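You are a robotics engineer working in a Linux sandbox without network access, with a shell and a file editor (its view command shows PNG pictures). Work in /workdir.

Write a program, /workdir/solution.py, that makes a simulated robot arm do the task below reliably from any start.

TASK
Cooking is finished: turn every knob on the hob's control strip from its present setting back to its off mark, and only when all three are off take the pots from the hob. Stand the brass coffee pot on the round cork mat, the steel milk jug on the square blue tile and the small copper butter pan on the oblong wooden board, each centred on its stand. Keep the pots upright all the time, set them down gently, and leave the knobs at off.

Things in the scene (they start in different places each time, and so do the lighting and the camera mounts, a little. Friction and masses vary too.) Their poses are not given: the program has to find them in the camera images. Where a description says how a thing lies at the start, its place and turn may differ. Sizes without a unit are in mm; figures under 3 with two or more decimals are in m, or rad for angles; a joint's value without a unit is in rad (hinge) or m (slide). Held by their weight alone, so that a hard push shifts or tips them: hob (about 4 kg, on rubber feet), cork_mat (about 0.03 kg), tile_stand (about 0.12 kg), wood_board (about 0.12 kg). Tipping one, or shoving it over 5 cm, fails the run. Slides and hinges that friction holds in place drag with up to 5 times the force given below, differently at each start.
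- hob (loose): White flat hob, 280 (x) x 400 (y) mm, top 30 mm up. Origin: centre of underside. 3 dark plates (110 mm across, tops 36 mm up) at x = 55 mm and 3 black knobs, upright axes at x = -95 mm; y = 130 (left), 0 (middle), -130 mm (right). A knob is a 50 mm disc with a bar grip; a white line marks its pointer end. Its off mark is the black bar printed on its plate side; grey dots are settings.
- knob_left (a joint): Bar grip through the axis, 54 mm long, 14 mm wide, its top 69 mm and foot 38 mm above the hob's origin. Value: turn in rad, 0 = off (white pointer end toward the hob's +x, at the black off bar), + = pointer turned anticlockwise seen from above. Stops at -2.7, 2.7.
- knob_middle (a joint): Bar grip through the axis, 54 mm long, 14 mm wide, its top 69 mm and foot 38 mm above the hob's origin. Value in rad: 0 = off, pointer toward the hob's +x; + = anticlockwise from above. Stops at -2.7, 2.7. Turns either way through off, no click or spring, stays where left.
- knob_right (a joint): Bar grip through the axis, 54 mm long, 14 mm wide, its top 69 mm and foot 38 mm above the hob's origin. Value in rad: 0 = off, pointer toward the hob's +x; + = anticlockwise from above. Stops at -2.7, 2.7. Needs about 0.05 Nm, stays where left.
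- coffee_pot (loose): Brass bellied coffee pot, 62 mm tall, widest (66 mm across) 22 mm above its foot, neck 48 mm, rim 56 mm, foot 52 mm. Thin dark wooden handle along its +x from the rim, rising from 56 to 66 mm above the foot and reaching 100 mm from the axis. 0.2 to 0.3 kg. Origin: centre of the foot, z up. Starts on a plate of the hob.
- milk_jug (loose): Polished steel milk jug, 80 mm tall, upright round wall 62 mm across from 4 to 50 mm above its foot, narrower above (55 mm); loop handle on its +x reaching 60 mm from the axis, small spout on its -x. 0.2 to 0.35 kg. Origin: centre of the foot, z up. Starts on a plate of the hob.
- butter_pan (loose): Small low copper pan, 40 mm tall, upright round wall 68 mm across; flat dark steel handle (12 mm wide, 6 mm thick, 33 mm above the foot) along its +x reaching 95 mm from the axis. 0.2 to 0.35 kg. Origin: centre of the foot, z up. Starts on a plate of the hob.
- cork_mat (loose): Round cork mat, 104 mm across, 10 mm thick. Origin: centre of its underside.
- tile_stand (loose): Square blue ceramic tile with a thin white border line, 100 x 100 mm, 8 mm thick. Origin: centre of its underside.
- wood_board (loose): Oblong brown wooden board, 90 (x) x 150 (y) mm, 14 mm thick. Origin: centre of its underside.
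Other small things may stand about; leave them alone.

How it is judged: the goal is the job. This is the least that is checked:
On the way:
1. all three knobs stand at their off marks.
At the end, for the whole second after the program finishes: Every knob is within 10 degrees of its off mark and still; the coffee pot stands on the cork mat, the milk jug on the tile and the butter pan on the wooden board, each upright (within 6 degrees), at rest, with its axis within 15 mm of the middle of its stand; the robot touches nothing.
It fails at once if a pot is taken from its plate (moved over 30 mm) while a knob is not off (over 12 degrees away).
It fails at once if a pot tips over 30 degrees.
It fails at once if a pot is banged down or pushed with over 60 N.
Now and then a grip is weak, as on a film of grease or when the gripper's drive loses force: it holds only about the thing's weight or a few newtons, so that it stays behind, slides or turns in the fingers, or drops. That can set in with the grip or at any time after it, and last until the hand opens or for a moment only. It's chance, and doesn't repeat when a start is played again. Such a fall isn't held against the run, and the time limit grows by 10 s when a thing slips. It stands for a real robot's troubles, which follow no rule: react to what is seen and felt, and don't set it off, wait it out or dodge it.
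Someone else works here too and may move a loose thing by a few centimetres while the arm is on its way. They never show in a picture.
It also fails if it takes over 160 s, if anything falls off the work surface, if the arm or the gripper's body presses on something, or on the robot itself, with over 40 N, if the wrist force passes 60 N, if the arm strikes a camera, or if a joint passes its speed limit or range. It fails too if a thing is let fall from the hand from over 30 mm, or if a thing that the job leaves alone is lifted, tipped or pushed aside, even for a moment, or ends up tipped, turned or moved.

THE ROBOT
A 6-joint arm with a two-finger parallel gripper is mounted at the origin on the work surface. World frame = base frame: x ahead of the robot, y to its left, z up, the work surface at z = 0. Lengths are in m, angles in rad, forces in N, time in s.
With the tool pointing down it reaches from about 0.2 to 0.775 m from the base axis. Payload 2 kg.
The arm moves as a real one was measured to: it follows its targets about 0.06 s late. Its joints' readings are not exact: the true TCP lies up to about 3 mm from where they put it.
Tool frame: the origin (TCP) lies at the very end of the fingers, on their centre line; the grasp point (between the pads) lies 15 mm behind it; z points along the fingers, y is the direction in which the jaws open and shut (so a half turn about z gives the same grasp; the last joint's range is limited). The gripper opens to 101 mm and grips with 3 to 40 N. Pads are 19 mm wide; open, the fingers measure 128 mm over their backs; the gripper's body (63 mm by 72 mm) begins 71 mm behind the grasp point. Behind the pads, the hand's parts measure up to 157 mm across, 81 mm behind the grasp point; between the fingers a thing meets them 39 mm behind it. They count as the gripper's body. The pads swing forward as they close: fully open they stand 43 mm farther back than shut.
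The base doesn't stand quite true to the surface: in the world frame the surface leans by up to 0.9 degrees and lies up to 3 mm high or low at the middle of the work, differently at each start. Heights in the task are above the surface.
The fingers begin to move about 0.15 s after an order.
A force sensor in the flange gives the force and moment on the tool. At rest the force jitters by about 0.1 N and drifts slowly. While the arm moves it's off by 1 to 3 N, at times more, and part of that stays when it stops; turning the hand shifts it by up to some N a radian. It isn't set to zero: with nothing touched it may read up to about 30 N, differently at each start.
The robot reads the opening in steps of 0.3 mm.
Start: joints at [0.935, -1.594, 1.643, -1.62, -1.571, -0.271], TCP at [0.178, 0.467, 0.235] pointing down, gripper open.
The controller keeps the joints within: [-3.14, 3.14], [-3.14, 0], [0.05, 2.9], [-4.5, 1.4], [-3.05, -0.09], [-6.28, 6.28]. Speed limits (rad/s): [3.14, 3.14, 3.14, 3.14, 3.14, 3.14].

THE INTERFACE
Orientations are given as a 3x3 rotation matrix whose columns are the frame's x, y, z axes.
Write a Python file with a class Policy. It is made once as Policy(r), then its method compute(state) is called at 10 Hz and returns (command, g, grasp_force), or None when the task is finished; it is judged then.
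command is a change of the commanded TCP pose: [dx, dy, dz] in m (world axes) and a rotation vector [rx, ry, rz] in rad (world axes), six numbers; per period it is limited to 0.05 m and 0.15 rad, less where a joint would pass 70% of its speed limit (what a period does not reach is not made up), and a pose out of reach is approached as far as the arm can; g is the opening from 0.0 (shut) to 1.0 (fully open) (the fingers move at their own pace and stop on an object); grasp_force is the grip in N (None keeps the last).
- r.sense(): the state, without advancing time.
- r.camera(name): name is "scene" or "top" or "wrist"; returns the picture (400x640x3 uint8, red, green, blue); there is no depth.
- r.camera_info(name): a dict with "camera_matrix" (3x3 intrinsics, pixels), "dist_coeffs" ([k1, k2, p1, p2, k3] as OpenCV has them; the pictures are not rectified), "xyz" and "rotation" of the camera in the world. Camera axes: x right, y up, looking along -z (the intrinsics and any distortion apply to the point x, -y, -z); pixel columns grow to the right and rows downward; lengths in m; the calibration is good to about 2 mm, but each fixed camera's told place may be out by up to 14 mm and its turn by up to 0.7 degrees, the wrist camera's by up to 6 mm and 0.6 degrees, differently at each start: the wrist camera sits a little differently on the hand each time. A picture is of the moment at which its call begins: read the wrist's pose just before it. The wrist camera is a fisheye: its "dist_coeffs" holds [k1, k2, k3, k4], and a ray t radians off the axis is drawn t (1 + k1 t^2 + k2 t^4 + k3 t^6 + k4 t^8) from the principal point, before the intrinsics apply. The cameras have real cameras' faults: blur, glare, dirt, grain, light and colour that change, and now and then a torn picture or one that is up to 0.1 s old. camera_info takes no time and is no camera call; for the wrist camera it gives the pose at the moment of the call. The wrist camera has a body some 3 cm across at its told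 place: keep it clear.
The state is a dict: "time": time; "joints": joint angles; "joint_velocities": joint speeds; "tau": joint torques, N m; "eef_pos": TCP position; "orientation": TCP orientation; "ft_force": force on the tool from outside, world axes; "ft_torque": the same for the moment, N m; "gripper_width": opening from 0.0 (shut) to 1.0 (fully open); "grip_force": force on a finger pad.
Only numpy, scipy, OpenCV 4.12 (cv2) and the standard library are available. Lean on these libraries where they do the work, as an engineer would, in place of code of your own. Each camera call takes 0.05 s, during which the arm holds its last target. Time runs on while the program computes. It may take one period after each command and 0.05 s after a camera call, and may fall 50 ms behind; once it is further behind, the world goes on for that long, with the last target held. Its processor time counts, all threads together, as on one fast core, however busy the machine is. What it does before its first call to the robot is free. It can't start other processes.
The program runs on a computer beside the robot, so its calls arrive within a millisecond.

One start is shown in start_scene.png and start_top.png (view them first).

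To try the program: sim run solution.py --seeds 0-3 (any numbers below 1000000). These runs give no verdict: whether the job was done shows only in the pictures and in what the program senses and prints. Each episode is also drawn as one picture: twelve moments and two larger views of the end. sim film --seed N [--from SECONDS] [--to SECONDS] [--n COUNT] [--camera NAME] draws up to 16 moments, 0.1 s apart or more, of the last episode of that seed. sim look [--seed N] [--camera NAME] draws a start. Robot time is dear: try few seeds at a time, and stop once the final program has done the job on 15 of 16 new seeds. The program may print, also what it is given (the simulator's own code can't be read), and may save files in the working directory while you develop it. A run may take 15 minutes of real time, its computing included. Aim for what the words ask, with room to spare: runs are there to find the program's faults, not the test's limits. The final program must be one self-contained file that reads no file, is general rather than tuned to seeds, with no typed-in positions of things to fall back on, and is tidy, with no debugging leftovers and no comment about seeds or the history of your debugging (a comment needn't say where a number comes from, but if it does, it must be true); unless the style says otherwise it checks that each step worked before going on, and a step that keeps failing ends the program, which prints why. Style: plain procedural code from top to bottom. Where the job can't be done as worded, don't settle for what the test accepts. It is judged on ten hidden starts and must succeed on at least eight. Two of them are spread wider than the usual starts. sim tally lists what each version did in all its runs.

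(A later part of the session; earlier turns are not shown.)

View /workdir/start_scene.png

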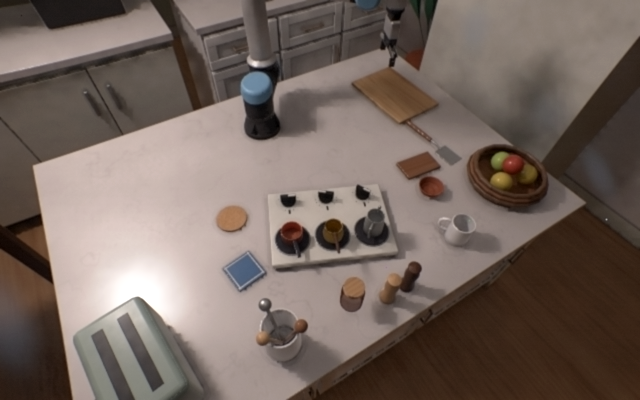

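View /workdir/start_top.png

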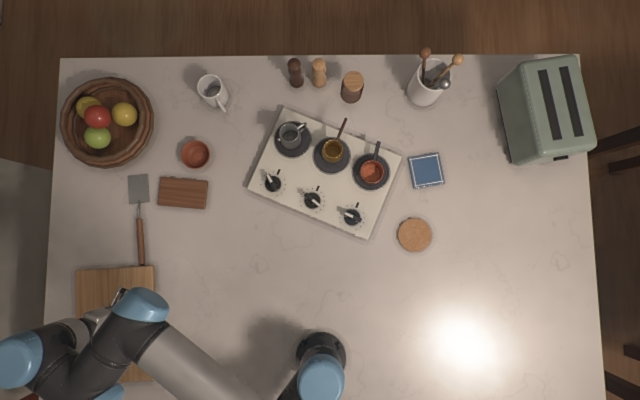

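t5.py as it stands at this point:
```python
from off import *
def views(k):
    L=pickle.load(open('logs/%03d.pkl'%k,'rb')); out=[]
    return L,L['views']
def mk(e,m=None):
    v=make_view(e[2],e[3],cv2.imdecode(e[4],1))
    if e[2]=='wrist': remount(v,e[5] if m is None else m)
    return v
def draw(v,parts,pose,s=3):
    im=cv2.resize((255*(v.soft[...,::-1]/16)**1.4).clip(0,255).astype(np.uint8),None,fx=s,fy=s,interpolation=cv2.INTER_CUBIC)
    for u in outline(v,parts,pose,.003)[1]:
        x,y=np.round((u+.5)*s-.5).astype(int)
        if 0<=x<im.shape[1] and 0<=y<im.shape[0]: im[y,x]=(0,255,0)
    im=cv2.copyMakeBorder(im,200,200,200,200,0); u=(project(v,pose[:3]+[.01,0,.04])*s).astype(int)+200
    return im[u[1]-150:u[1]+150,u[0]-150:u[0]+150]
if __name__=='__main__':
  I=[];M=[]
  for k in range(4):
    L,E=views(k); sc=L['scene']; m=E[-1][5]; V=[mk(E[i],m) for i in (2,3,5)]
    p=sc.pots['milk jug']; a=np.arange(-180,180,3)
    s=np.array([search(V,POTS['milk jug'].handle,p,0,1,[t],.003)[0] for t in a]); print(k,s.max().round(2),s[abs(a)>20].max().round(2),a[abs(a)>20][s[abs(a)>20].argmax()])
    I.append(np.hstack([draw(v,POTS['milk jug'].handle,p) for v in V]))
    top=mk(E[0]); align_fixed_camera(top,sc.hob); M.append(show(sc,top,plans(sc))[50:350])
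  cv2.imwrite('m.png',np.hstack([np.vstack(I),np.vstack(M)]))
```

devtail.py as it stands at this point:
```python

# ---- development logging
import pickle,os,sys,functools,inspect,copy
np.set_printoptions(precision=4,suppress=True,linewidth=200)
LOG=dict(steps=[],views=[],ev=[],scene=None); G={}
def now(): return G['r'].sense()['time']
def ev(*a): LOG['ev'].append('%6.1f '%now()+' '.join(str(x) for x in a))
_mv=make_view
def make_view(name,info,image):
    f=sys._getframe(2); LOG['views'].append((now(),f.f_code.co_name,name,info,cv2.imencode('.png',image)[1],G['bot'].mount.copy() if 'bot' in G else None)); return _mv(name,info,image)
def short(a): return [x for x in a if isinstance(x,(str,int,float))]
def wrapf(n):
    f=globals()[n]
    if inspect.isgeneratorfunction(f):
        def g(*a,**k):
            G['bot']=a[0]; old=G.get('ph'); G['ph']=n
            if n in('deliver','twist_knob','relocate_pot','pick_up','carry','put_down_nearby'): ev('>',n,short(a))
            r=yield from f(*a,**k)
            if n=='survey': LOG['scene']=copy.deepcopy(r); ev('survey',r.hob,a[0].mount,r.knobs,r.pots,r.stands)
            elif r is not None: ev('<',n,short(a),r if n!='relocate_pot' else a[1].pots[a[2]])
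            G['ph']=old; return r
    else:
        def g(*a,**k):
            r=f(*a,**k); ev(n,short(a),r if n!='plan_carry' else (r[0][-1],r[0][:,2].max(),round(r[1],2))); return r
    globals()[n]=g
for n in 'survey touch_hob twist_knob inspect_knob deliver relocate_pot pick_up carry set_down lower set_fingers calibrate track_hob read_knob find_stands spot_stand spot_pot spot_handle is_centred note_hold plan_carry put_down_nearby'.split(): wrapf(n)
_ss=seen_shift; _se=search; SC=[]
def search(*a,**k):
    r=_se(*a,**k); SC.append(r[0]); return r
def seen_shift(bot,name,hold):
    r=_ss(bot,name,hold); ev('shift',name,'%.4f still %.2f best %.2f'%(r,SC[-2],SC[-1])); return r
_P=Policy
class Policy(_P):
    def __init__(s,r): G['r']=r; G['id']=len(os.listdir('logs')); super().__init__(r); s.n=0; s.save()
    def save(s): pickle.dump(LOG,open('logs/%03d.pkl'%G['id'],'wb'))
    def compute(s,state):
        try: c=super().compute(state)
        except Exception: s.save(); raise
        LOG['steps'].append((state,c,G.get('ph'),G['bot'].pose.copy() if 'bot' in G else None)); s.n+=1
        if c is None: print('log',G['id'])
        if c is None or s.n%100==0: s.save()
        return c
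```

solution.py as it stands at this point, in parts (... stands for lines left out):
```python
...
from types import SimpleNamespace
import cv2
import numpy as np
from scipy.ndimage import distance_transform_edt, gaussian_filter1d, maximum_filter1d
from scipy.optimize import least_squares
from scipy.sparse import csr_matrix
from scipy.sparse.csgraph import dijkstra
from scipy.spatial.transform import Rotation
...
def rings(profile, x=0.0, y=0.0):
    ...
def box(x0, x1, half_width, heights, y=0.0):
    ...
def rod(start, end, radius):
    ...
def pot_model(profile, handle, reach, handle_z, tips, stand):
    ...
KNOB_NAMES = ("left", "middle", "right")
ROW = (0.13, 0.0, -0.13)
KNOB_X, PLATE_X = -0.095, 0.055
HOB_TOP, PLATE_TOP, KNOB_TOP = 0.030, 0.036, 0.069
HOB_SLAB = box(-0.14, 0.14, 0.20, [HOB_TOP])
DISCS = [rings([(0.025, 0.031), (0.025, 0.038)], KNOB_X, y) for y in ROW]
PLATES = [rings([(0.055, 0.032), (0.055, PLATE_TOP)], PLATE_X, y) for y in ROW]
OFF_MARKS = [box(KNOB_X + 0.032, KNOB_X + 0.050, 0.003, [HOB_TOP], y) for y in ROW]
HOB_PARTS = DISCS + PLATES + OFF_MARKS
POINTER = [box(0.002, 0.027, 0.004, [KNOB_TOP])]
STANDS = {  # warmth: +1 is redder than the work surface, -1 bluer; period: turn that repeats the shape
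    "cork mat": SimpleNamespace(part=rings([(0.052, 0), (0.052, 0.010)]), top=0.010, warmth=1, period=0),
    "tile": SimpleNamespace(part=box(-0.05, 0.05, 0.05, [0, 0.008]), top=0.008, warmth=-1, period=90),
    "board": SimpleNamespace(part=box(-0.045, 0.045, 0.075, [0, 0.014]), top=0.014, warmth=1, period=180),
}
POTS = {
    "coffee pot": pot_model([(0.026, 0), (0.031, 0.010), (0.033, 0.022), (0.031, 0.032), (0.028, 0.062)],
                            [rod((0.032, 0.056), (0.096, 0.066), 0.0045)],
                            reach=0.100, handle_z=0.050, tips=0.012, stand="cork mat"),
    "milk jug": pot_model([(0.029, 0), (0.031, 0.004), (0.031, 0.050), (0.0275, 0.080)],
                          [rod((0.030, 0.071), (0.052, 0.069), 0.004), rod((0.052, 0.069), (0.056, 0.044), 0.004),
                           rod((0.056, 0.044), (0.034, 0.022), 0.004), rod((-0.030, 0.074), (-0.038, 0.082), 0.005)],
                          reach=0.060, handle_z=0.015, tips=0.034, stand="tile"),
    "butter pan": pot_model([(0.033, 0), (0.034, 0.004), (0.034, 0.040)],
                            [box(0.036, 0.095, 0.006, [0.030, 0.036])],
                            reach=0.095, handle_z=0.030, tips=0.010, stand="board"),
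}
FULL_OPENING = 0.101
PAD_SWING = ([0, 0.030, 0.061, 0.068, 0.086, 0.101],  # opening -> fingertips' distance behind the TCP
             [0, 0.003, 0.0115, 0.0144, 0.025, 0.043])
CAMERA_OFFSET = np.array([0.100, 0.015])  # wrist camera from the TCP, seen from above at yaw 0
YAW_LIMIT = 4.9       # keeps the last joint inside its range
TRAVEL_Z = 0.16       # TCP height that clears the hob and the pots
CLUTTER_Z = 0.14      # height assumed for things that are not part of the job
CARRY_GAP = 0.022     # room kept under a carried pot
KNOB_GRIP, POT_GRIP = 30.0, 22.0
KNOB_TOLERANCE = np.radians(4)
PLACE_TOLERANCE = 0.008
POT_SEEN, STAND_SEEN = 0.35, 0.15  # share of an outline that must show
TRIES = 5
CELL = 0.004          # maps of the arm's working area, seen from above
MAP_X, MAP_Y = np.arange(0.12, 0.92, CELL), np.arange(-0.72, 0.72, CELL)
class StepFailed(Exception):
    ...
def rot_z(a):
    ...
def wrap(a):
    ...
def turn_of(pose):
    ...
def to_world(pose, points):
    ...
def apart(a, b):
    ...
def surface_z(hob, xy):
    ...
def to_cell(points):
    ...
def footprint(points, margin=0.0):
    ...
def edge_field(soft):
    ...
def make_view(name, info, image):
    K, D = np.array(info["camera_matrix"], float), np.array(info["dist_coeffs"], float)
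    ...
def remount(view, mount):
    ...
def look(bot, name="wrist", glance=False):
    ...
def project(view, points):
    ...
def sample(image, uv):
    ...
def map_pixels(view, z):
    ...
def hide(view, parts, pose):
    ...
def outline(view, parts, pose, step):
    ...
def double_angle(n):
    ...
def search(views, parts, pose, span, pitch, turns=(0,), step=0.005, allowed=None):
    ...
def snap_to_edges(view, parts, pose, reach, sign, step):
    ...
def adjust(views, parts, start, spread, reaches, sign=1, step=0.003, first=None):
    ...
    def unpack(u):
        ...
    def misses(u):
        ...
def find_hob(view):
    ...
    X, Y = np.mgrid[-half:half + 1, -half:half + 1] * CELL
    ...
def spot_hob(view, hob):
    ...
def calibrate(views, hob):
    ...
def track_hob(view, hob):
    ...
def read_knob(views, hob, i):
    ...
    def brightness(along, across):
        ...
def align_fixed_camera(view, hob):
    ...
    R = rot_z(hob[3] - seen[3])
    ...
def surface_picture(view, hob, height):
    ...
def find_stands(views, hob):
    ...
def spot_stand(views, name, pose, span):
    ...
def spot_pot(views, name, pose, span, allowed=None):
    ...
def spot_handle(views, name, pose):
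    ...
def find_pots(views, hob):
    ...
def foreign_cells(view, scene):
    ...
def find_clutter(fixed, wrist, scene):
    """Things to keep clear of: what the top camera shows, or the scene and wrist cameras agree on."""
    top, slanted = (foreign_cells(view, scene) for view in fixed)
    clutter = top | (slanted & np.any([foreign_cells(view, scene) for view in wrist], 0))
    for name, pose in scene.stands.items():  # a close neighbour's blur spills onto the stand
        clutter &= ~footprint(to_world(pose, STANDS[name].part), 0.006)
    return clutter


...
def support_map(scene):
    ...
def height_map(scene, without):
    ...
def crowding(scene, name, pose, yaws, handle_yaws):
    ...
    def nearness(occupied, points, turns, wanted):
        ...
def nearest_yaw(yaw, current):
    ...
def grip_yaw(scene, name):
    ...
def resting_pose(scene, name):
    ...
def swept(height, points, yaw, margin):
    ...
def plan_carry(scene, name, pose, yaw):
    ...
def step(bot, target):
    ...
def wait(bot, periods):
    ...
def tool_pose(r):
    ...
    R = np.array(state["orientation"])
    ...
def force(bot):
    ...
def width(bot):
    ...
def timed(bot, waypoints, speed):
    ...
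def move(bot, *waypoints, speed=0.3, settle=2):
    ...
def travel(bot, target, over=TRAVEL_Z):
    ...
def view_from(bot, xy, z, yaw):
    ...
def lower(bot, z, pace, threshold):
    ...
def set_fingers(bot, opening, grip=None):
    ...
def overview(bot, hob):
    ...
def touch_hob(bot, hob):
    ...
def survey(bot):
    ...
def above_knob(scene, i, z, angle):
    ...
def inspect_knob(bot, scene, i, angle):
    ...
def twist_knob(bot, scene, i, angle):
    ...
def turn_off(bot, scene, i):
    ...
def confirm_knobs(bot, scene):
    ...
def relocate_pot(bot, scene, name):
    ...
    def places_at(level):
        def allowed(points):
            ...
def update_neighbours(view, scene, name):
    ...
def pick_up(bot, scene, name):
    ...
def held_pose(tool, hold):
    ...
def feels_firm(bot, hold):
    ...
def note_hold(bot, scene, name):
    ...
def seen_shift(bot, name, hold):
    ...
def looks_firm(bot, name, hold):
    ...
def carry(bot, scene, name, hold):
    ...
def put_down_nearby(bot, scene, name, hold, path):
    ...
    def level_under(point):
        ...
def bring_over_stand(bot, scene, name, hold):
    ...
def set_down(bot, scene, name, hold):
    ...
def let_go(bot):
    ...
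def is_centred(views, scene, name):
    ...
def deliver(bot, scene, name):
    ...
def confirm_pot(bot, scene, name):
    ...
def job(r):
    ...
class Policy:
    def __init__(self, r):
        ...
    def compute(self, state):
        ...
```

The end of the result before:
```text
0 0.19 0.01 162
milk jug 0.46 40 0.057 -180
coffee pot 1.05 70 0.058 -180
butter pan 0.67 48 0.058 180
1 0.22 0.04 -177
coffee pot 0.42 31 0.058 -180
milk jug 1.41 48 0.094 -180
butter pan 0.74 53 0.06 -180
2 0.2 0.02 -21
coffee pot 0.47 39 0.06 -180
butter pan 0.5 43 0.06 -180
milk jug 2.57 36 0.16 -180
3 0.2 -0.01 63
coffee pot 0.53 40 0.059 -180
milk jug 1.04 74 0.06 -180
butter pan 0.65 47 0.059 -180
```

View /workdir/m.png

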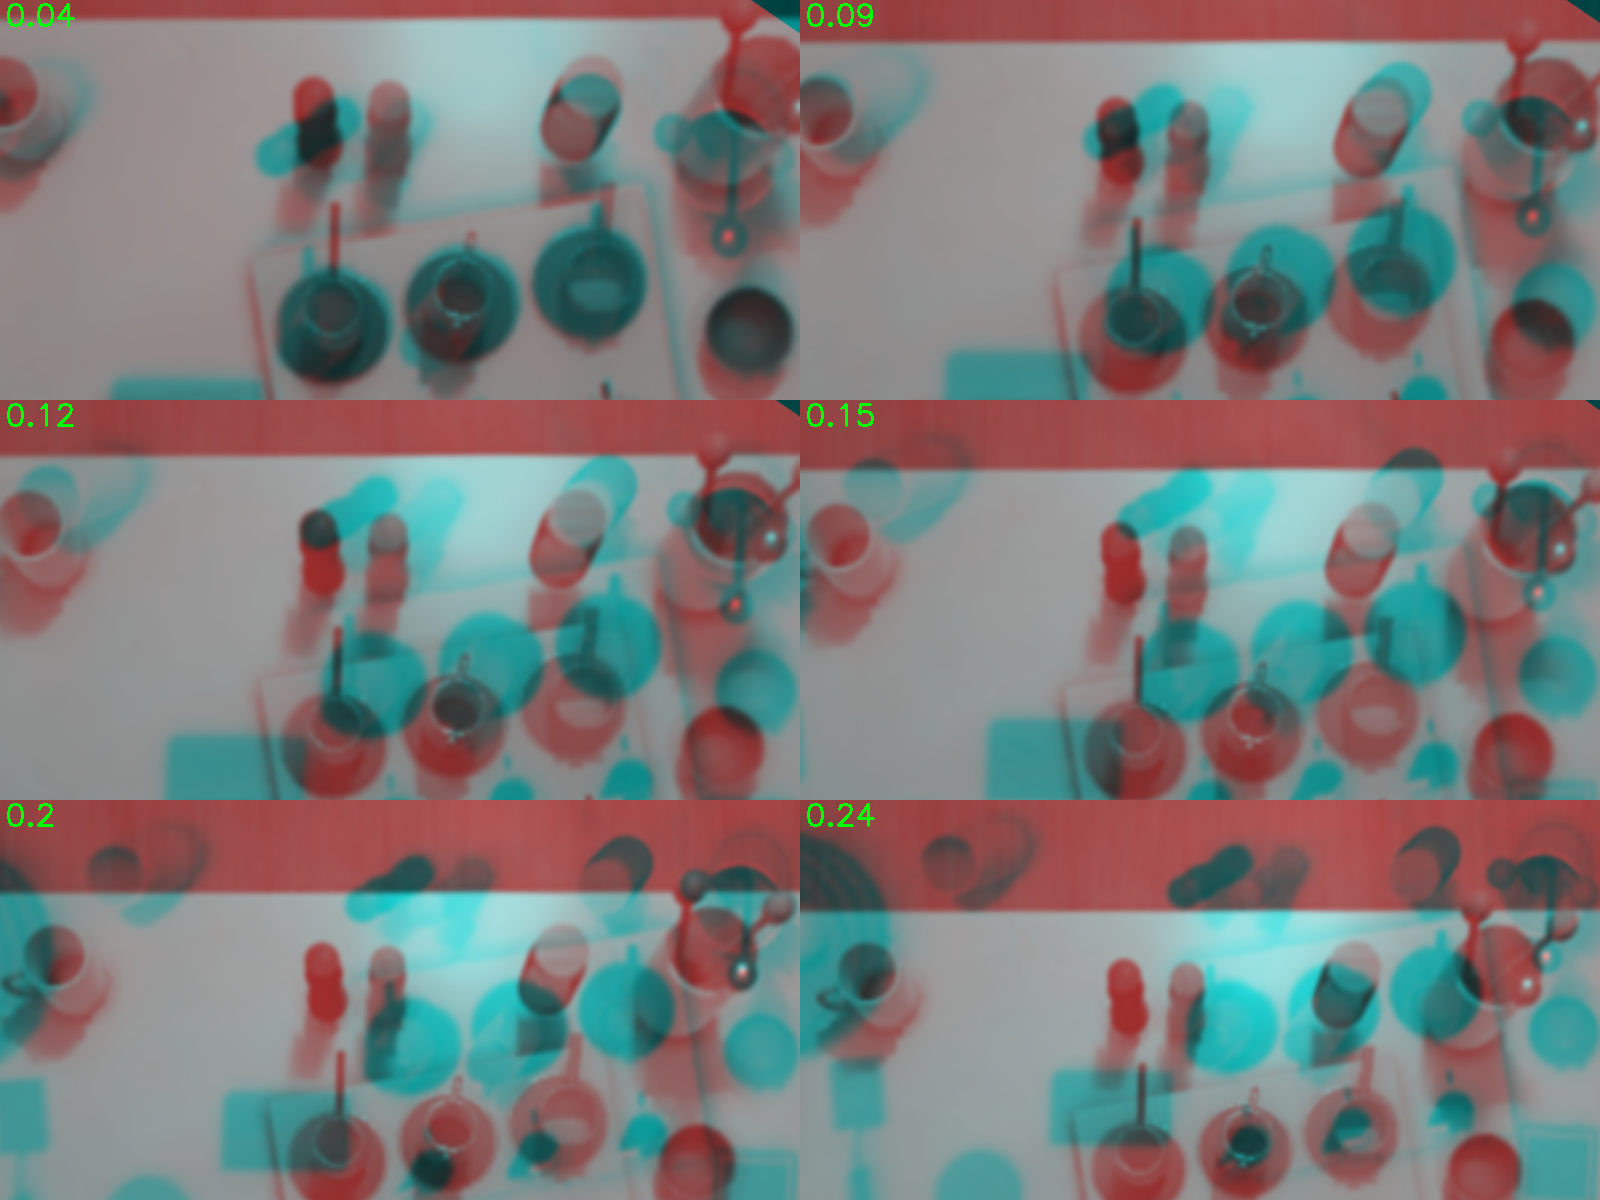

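```bash
cd /workdir; export OMP_NUM_THREADS=1 OPENBLAS_NUM_THREADS=1; cat > t7.py <<'E'
from t5 import *
import sys
M=[]
for k in map(int,sys.argv[1:]):
    L,E=views(k); sc=L['scene']; m=E[-1][5]; F=[mk(E[0]),mk(E[1])]; H=[mk(E[i],m) for i in (2,3)]
    for v in F: align_fixed_camera(v,sc.hob)
    sc.clutter=find_clutter(F,H,sc); print(k); M.append(show(sc,F[0],plans(sc))[30:370])
if len(M)%2: M.append(M[0]*0)
cv2.imwrite('m.png',np.vstack([np.hstack(M[i:i+2]) for i in range(0,len(M),2)]))
E
python3 t7.py 0 1 2 3
```

View /workdir/m.png

```text
0
milk jug 0.46 40 0.057 -180
coffee pot 1.05 70 0.058 -180
butter pan 0.67 48 0.058 180
1
coffee pot 0.42 31 0.058 -180
milk jug 1.41 48 0.094 -180
butter pan 0.74 53 0.06 -180
2
coffee pot 0.47 39 0.06 -180
butter pan 0.5 43 0.06 -180
milk jug 2.47 35 0.16 -180
3
coffee pot 0.53 40 0.059 -180
milk jug 1.04 74 0.06 -180
butter pan 0.65 47 0.059 -180
```

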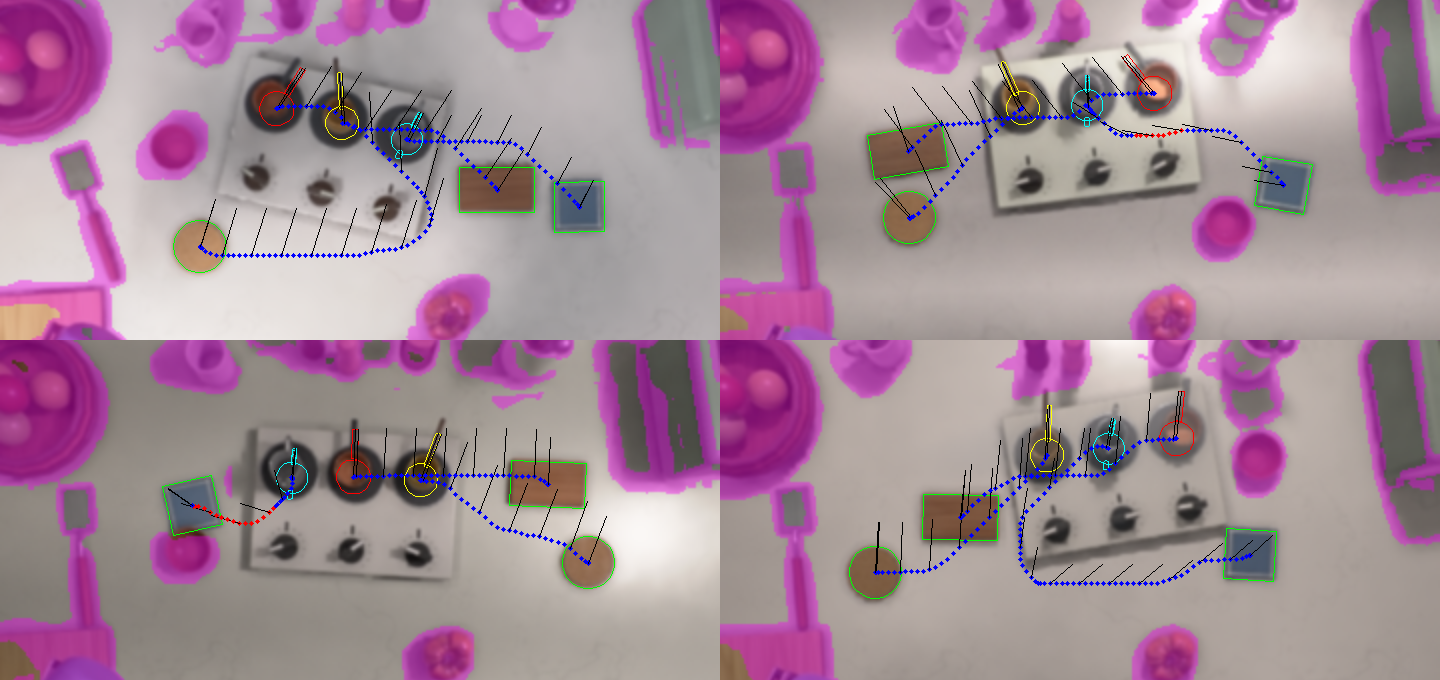

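```bash
cd /workdir; python3 - <<'E'
s=open('solution.py').read()
a='''        clutter &= ~footprint(to_world(pose, STANDS[name].part), 0.006)
    return clutter
'''
assert a in s
s=s.replace(a,'''        clutter &= ~footprint(to_world(pose, STANDS[name].part), 0.006)
    _, labels, stats, _ = cv2.connectedComponentsWithStats(clutter.astype(np.uint8))
    return clutter & (stats[labels, cv2.CC_STAT_AREA] >= 60)  # smaller specks are bits of shadow
''')
open('solution.py','w').write(s)
s=open('devtail.py').read()
s=s.replace("G['id']=len(os.listdir('logs'));","G['id']=newid();").replace("_P=Policy","""def newid():
    k=len(os.listdir('logs'))
    while True:
        try: open('logs/%03d.pkl'%k,'x').close(); return k
        except FileExistsError: k+=1
_P=Policy""")
open('devtail.py','w').write(s)
E
cat solution.py devtail.py > dev.py; sim run dev.py --seeds 100-104; python3 sm.py 4 5 6 7 8
```

```text
seed 100: ran (167.49 s, 15.99 s of it while the program computed)
  peaks (forces smoothed over 0.04 s; joint_speed as a share of its limit): {'wrist_N': 13.36, 'joint_speed': 0.47}
  printed:
    All three knobs are off.
    The milk jug has moved or slipped; looking for it again.
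    The milk jug has moved or slipped; looking for it again.
    The milk jug has moved or slipped; looking for it again.
    The milk jug has moved or slipped; looking for it again.
    The milk jug stands 3.0 mm from the middle of the tile.
    The coffee pot stands 1.1 mm from the middle of the cork mat.
    The butter pan stands 2.5 mm from the middle of the board.
    The coffee pot stands 2.7 mm from the middle of the cork mat.
    The milk jug stands 3.0 mm from the middle of the tile.
    Done: the knobs are off and each pot is on its stand.
    log 4
seed 101: ran (92.68 s, 6.58 s of it while the program computed)
  peaks (forces smoothed over 0.04 s; joint_speed as a share of its limit): {'wrist_N': 24.65, 'joint_speed': 0.54}
  printed:
    All three knobs are off.
    The coffee pot stands 1.1 mm from the middle of the cork mat.
    The milk jug stands 1.0 mm from the middle of the tile.
    The butter pan stands 0.5 mm from the middle of the board.
    The coffee pot stands 0.7 mm from the middle of the cork mat.
    The milk jug stands 1.1 mm from the middle of the tile.
    Done: the knobs are off and each pot is on its stand.
    log 7
seed 102: ran (105.78 s, 7.63 s of it while the program computed)
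  peaks (forces smoothed over 0.04 s; joint_speed as a share of its limit): {'wrist_N': 13.95, 'joint_speed': 0.49}; upsets: ['cork_mat was moved 26 mm at 33.9 s']
  printed:
    All three knobs are off.
    The milk jug has moved or slipped; looking for it again.
    The milk jug stands 1.0 mm from the middle of the tile.
    The coffee pot stands 2.7 mm from the middle of the cork mat.
    The butter pan stands 1.6 mm from the middle of the board.
    The milk jug stands 2.1 mm from the middle of the tile.
    The coffee pot stands 0.0 mm from the middle of the cork mat.
    Done: the knobs are off and each pot is on its stand.
    log 5
seed 103: ran (116.81 s, 8.86 s of it while the program computed)
  peaks (forces smoothed over 0.04 s; joint_speed as a share of its limit): {'wrist_N': 10.39, 'joint_speed': 0.51}; upsets: ['cork_mat was moved 18 mm at 13.8 s']
  printed:
    All three knobs are off.
    The butter pan stands 1.1 mm from the middle of the board.
    The milk jug has moved or slipped; looking for it again.
    The milk jug stands 2.1 mm from the middle of the tile.
    The coffee pot stands 2.8 mm from the middle of the cork mat.
    The milk jug stands 1.4 mm from the middle of the tile.
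    The butter pan stands 1.1 mm from the middle of the board.
    Done: the knobs are off and each pot is on its stand.
    log 6
seed 104: ran (90.23 s, 6.92 s of it while the program computed)
  peaks (forces smoothed over 0.04 s; joint_speed as a share of its limit): {'wrist_N': 14.93, 'joint_speed': 0.5}
  printed:
    All three knobs are off.
    The coffee pot stands 1.6 mm from the middle of the cork mat.
    The butter pan stands 1.5 mm from the middle of the board.
    The milk jug stands 1.1 mm from the middle of the tile.
    The coffee pot stands 2.2 mm from the middle of the cork mat.
    The butter pan stands 1.6 mm from the middle of the board.
    Done: the knobs are off and each pot is on its stand.
    log 8
seed 100 drawn, picture: /workdir/pics/film_13_100.png
seed 101 drawn, picture: /workdir/pics/film_13_101.png
seed 102 drawn, picture: /workdir/pics/film_13_102.png
seed 103 drawn, picture: /workdir/pics/film_13_103.png
seed 104 drawn, picture: /workdir/pics/film_13_104.png
5 run
== log 4 end 166
 calib [' (0.2692'] touch ['-0.0005'] stands ['0.64', '0.61', '0.67']
 min pot 0.03 stand 0.33 handles [0.49 0.18 0.64 0.19 0.2  0.18 0.2  0.26] knobs [np.float64(2.0), np.float64(0.1), np.float64(1.2)] twists 3 None 0
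 ref ['0.26', '0.27', '0.27', '0.26', '0.28', '0.25', '0.38', '0.27'] contacts [13, 7, 6, 7, 6, 6, 6, 4, 7] maxz ['0.058', '0.030', '0.030', '0.030', '0.030', '0.030', '0.030', '0.030', '0.030', '0.058', '0.129', '0.030']
   coffee 14 still min/med 0.21 0.26 ratio min 0.95 flags 0
   milk 52 still min/med 0.24 0.27 ratio min 0.93 flags 0
   butter 22 still min/med 0.31 0.36 ratio min 0.97 flags 0
     57.5 is_centred ['milk jug'] False
     57.5 > relocate_pot ['milk jug']
     60.9 < relocate_pot ['milk jug'] [ 0.591  -0.4145  0.0086 -0.2618]
     61.0 is_centred ['milk jug'] False
     72.2 is_centred ['milk jug'] False
     72.2 > relocate_pot ['milk jug']
     75.4 < relocate_pot ['milk jug'] [ 0.592  -0.4145  0.0086 -0.2618]
     75.5 is_centred ['milk jug'] False
     86.9 is_centred ['milk jug'] False
     86.9 > relocate_pot ['milk jug']
     90.0 < relocate_pot ['milk jug'] [ 0.5925 -0.4145  0.0086 -0.2618]
     90.2 is_centred ['milk jug'] False
    100.9 is_centred ['milk jug'] False
    100.9 > relocate_pot ['milk jug']
    104.1 < relocate_pot ['milk jug'] [ 0.5925 -0.4145  0.0086 -0.2618]
    104.3 is_centred ['milk jug'] False
    148.9 is_centred ['milk jug'] False
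    148.9 > relocate_pot ['milk jug']
    151.8 < relocate_pot ['milk jug'] [ 0.593  -0.416   0.0086 -0.2618]
    151.9 is_centred ['milk jug'] False
== log 5 end 104
 calib [' (0.2564'] touch ['0.00434'] stands ['0.76', '0.63', '0.68']
 min pot 0.01 stand 0.34 handles [0.62 0.23 0.65 0.25] knobs [np.float64(-0.8), np.float64(-1.2), np.float64(0.4)] twists 3 None 0
 ref ['0.31', '0.30', '0.25', '0.48'] contacts [13, 5, 10, 8] maxz ['0.090', '0.090', '0.088', '0.028', '0.057']
   coffee 22 still min/med 0.22 0.25 ratio min 0.92 flags 0
   milk 18 still min/med 0.28 0.30 ratio min 0.94 flags 0
   butter 20 still min/med 0.46 0.47 ratio min 1.00 flags 0
     49.1 > put_down_nearby ['milk jug']
     49.4 < carry ['milk jug'] False
     50.8 > relocate_pot ['milk jug']
     53.5 < relocate_pot ['milk jug'] [0.6483 0.0052 0.0343 0.6283]
     53.5 is_centred ['milk jug'] False
== log 6 end 115
 calib [' (0.2619'] touch ['1.84735'] stands ['0.71', '0.59', '0.71']
 min pot 0.04 stand 0.37 handles [0.65 0.24 0.56 0.18] knobs [np.float64(-0.1), np.float64(-0.1), np.float64(0.7)] twists 3 None 0
 ref ['0.38', '0.30', '0.29', '0.22'] contacts [11, 10, 8, 6, 9] maxz ['0.058', '0.057', '0.030', '0.057', '0.029']
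   coffee 24 still min/med 0.21 0.22 ratio min 0.67 flags 1
   milk 41 still min/med 0.25 0.29 ratio min 0.90 flags 0
   butter 29 still min/med 0.32 0.35 ratio min 0.89 flags 0
     80.3 is_centred ['milk jug'] False
     80.3 > relocate_pot ['milk jug']
     83.5 < relocate_pot ['milk jug'] [ 0.637  -0.309   0.0087 -0.4189]
     83.7 is_centred ['milk jug'] False
== log 7 end 91
 calib [', (0.252'] touch ['-0.0011'] stands ['0.78', '0.79', '0.74']
 min pot 0.50 stand 0.37 handles [0.6  0.23 0.45] knobs [np.float64(0.7), np.float64(-0.2), np.float64(-0.5)] twists 3 None 0
 ref ['0.25', '0.26', '0.37'] contacts [17, 4, 11, 11] maxz ['0.056', '0.091', '0.058']
   coffee 11 still min/med 0.19 0.23 ratio min 0.86 flags 0
   milk 18 still min/med 0.24 0.26 ratio min 1.00 flags 0
   butter 20 still min/med 0.32 0.34 ratio min 0.94 flags 0
== log 8 end 89
 calib ['(0.28005'] touch ['-0.0011'] stands ['0.79', '0.44', '0.70']
 min pot 0.49 stand 0.32 handles [0.48 0.23 0.43] knobs [np.float64(-0.3), np.float64(-1.3), np.float64(1.2)] twists 3 None 0
 ref ['0.23', '0.38', '0.26'] contacts [16, 8, 9, 8] maxz ['0.056', '0.057', '0.057']
   coffee 9 still min/med 0.23 0.24 ratio min 0.96 flags 0
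   milk 18 still min/med 0.23 0.26 ratio min 0.96 flags 0
   butter 12 still min/med 0.33 0.37 ratio min 0.95 flags 0
```

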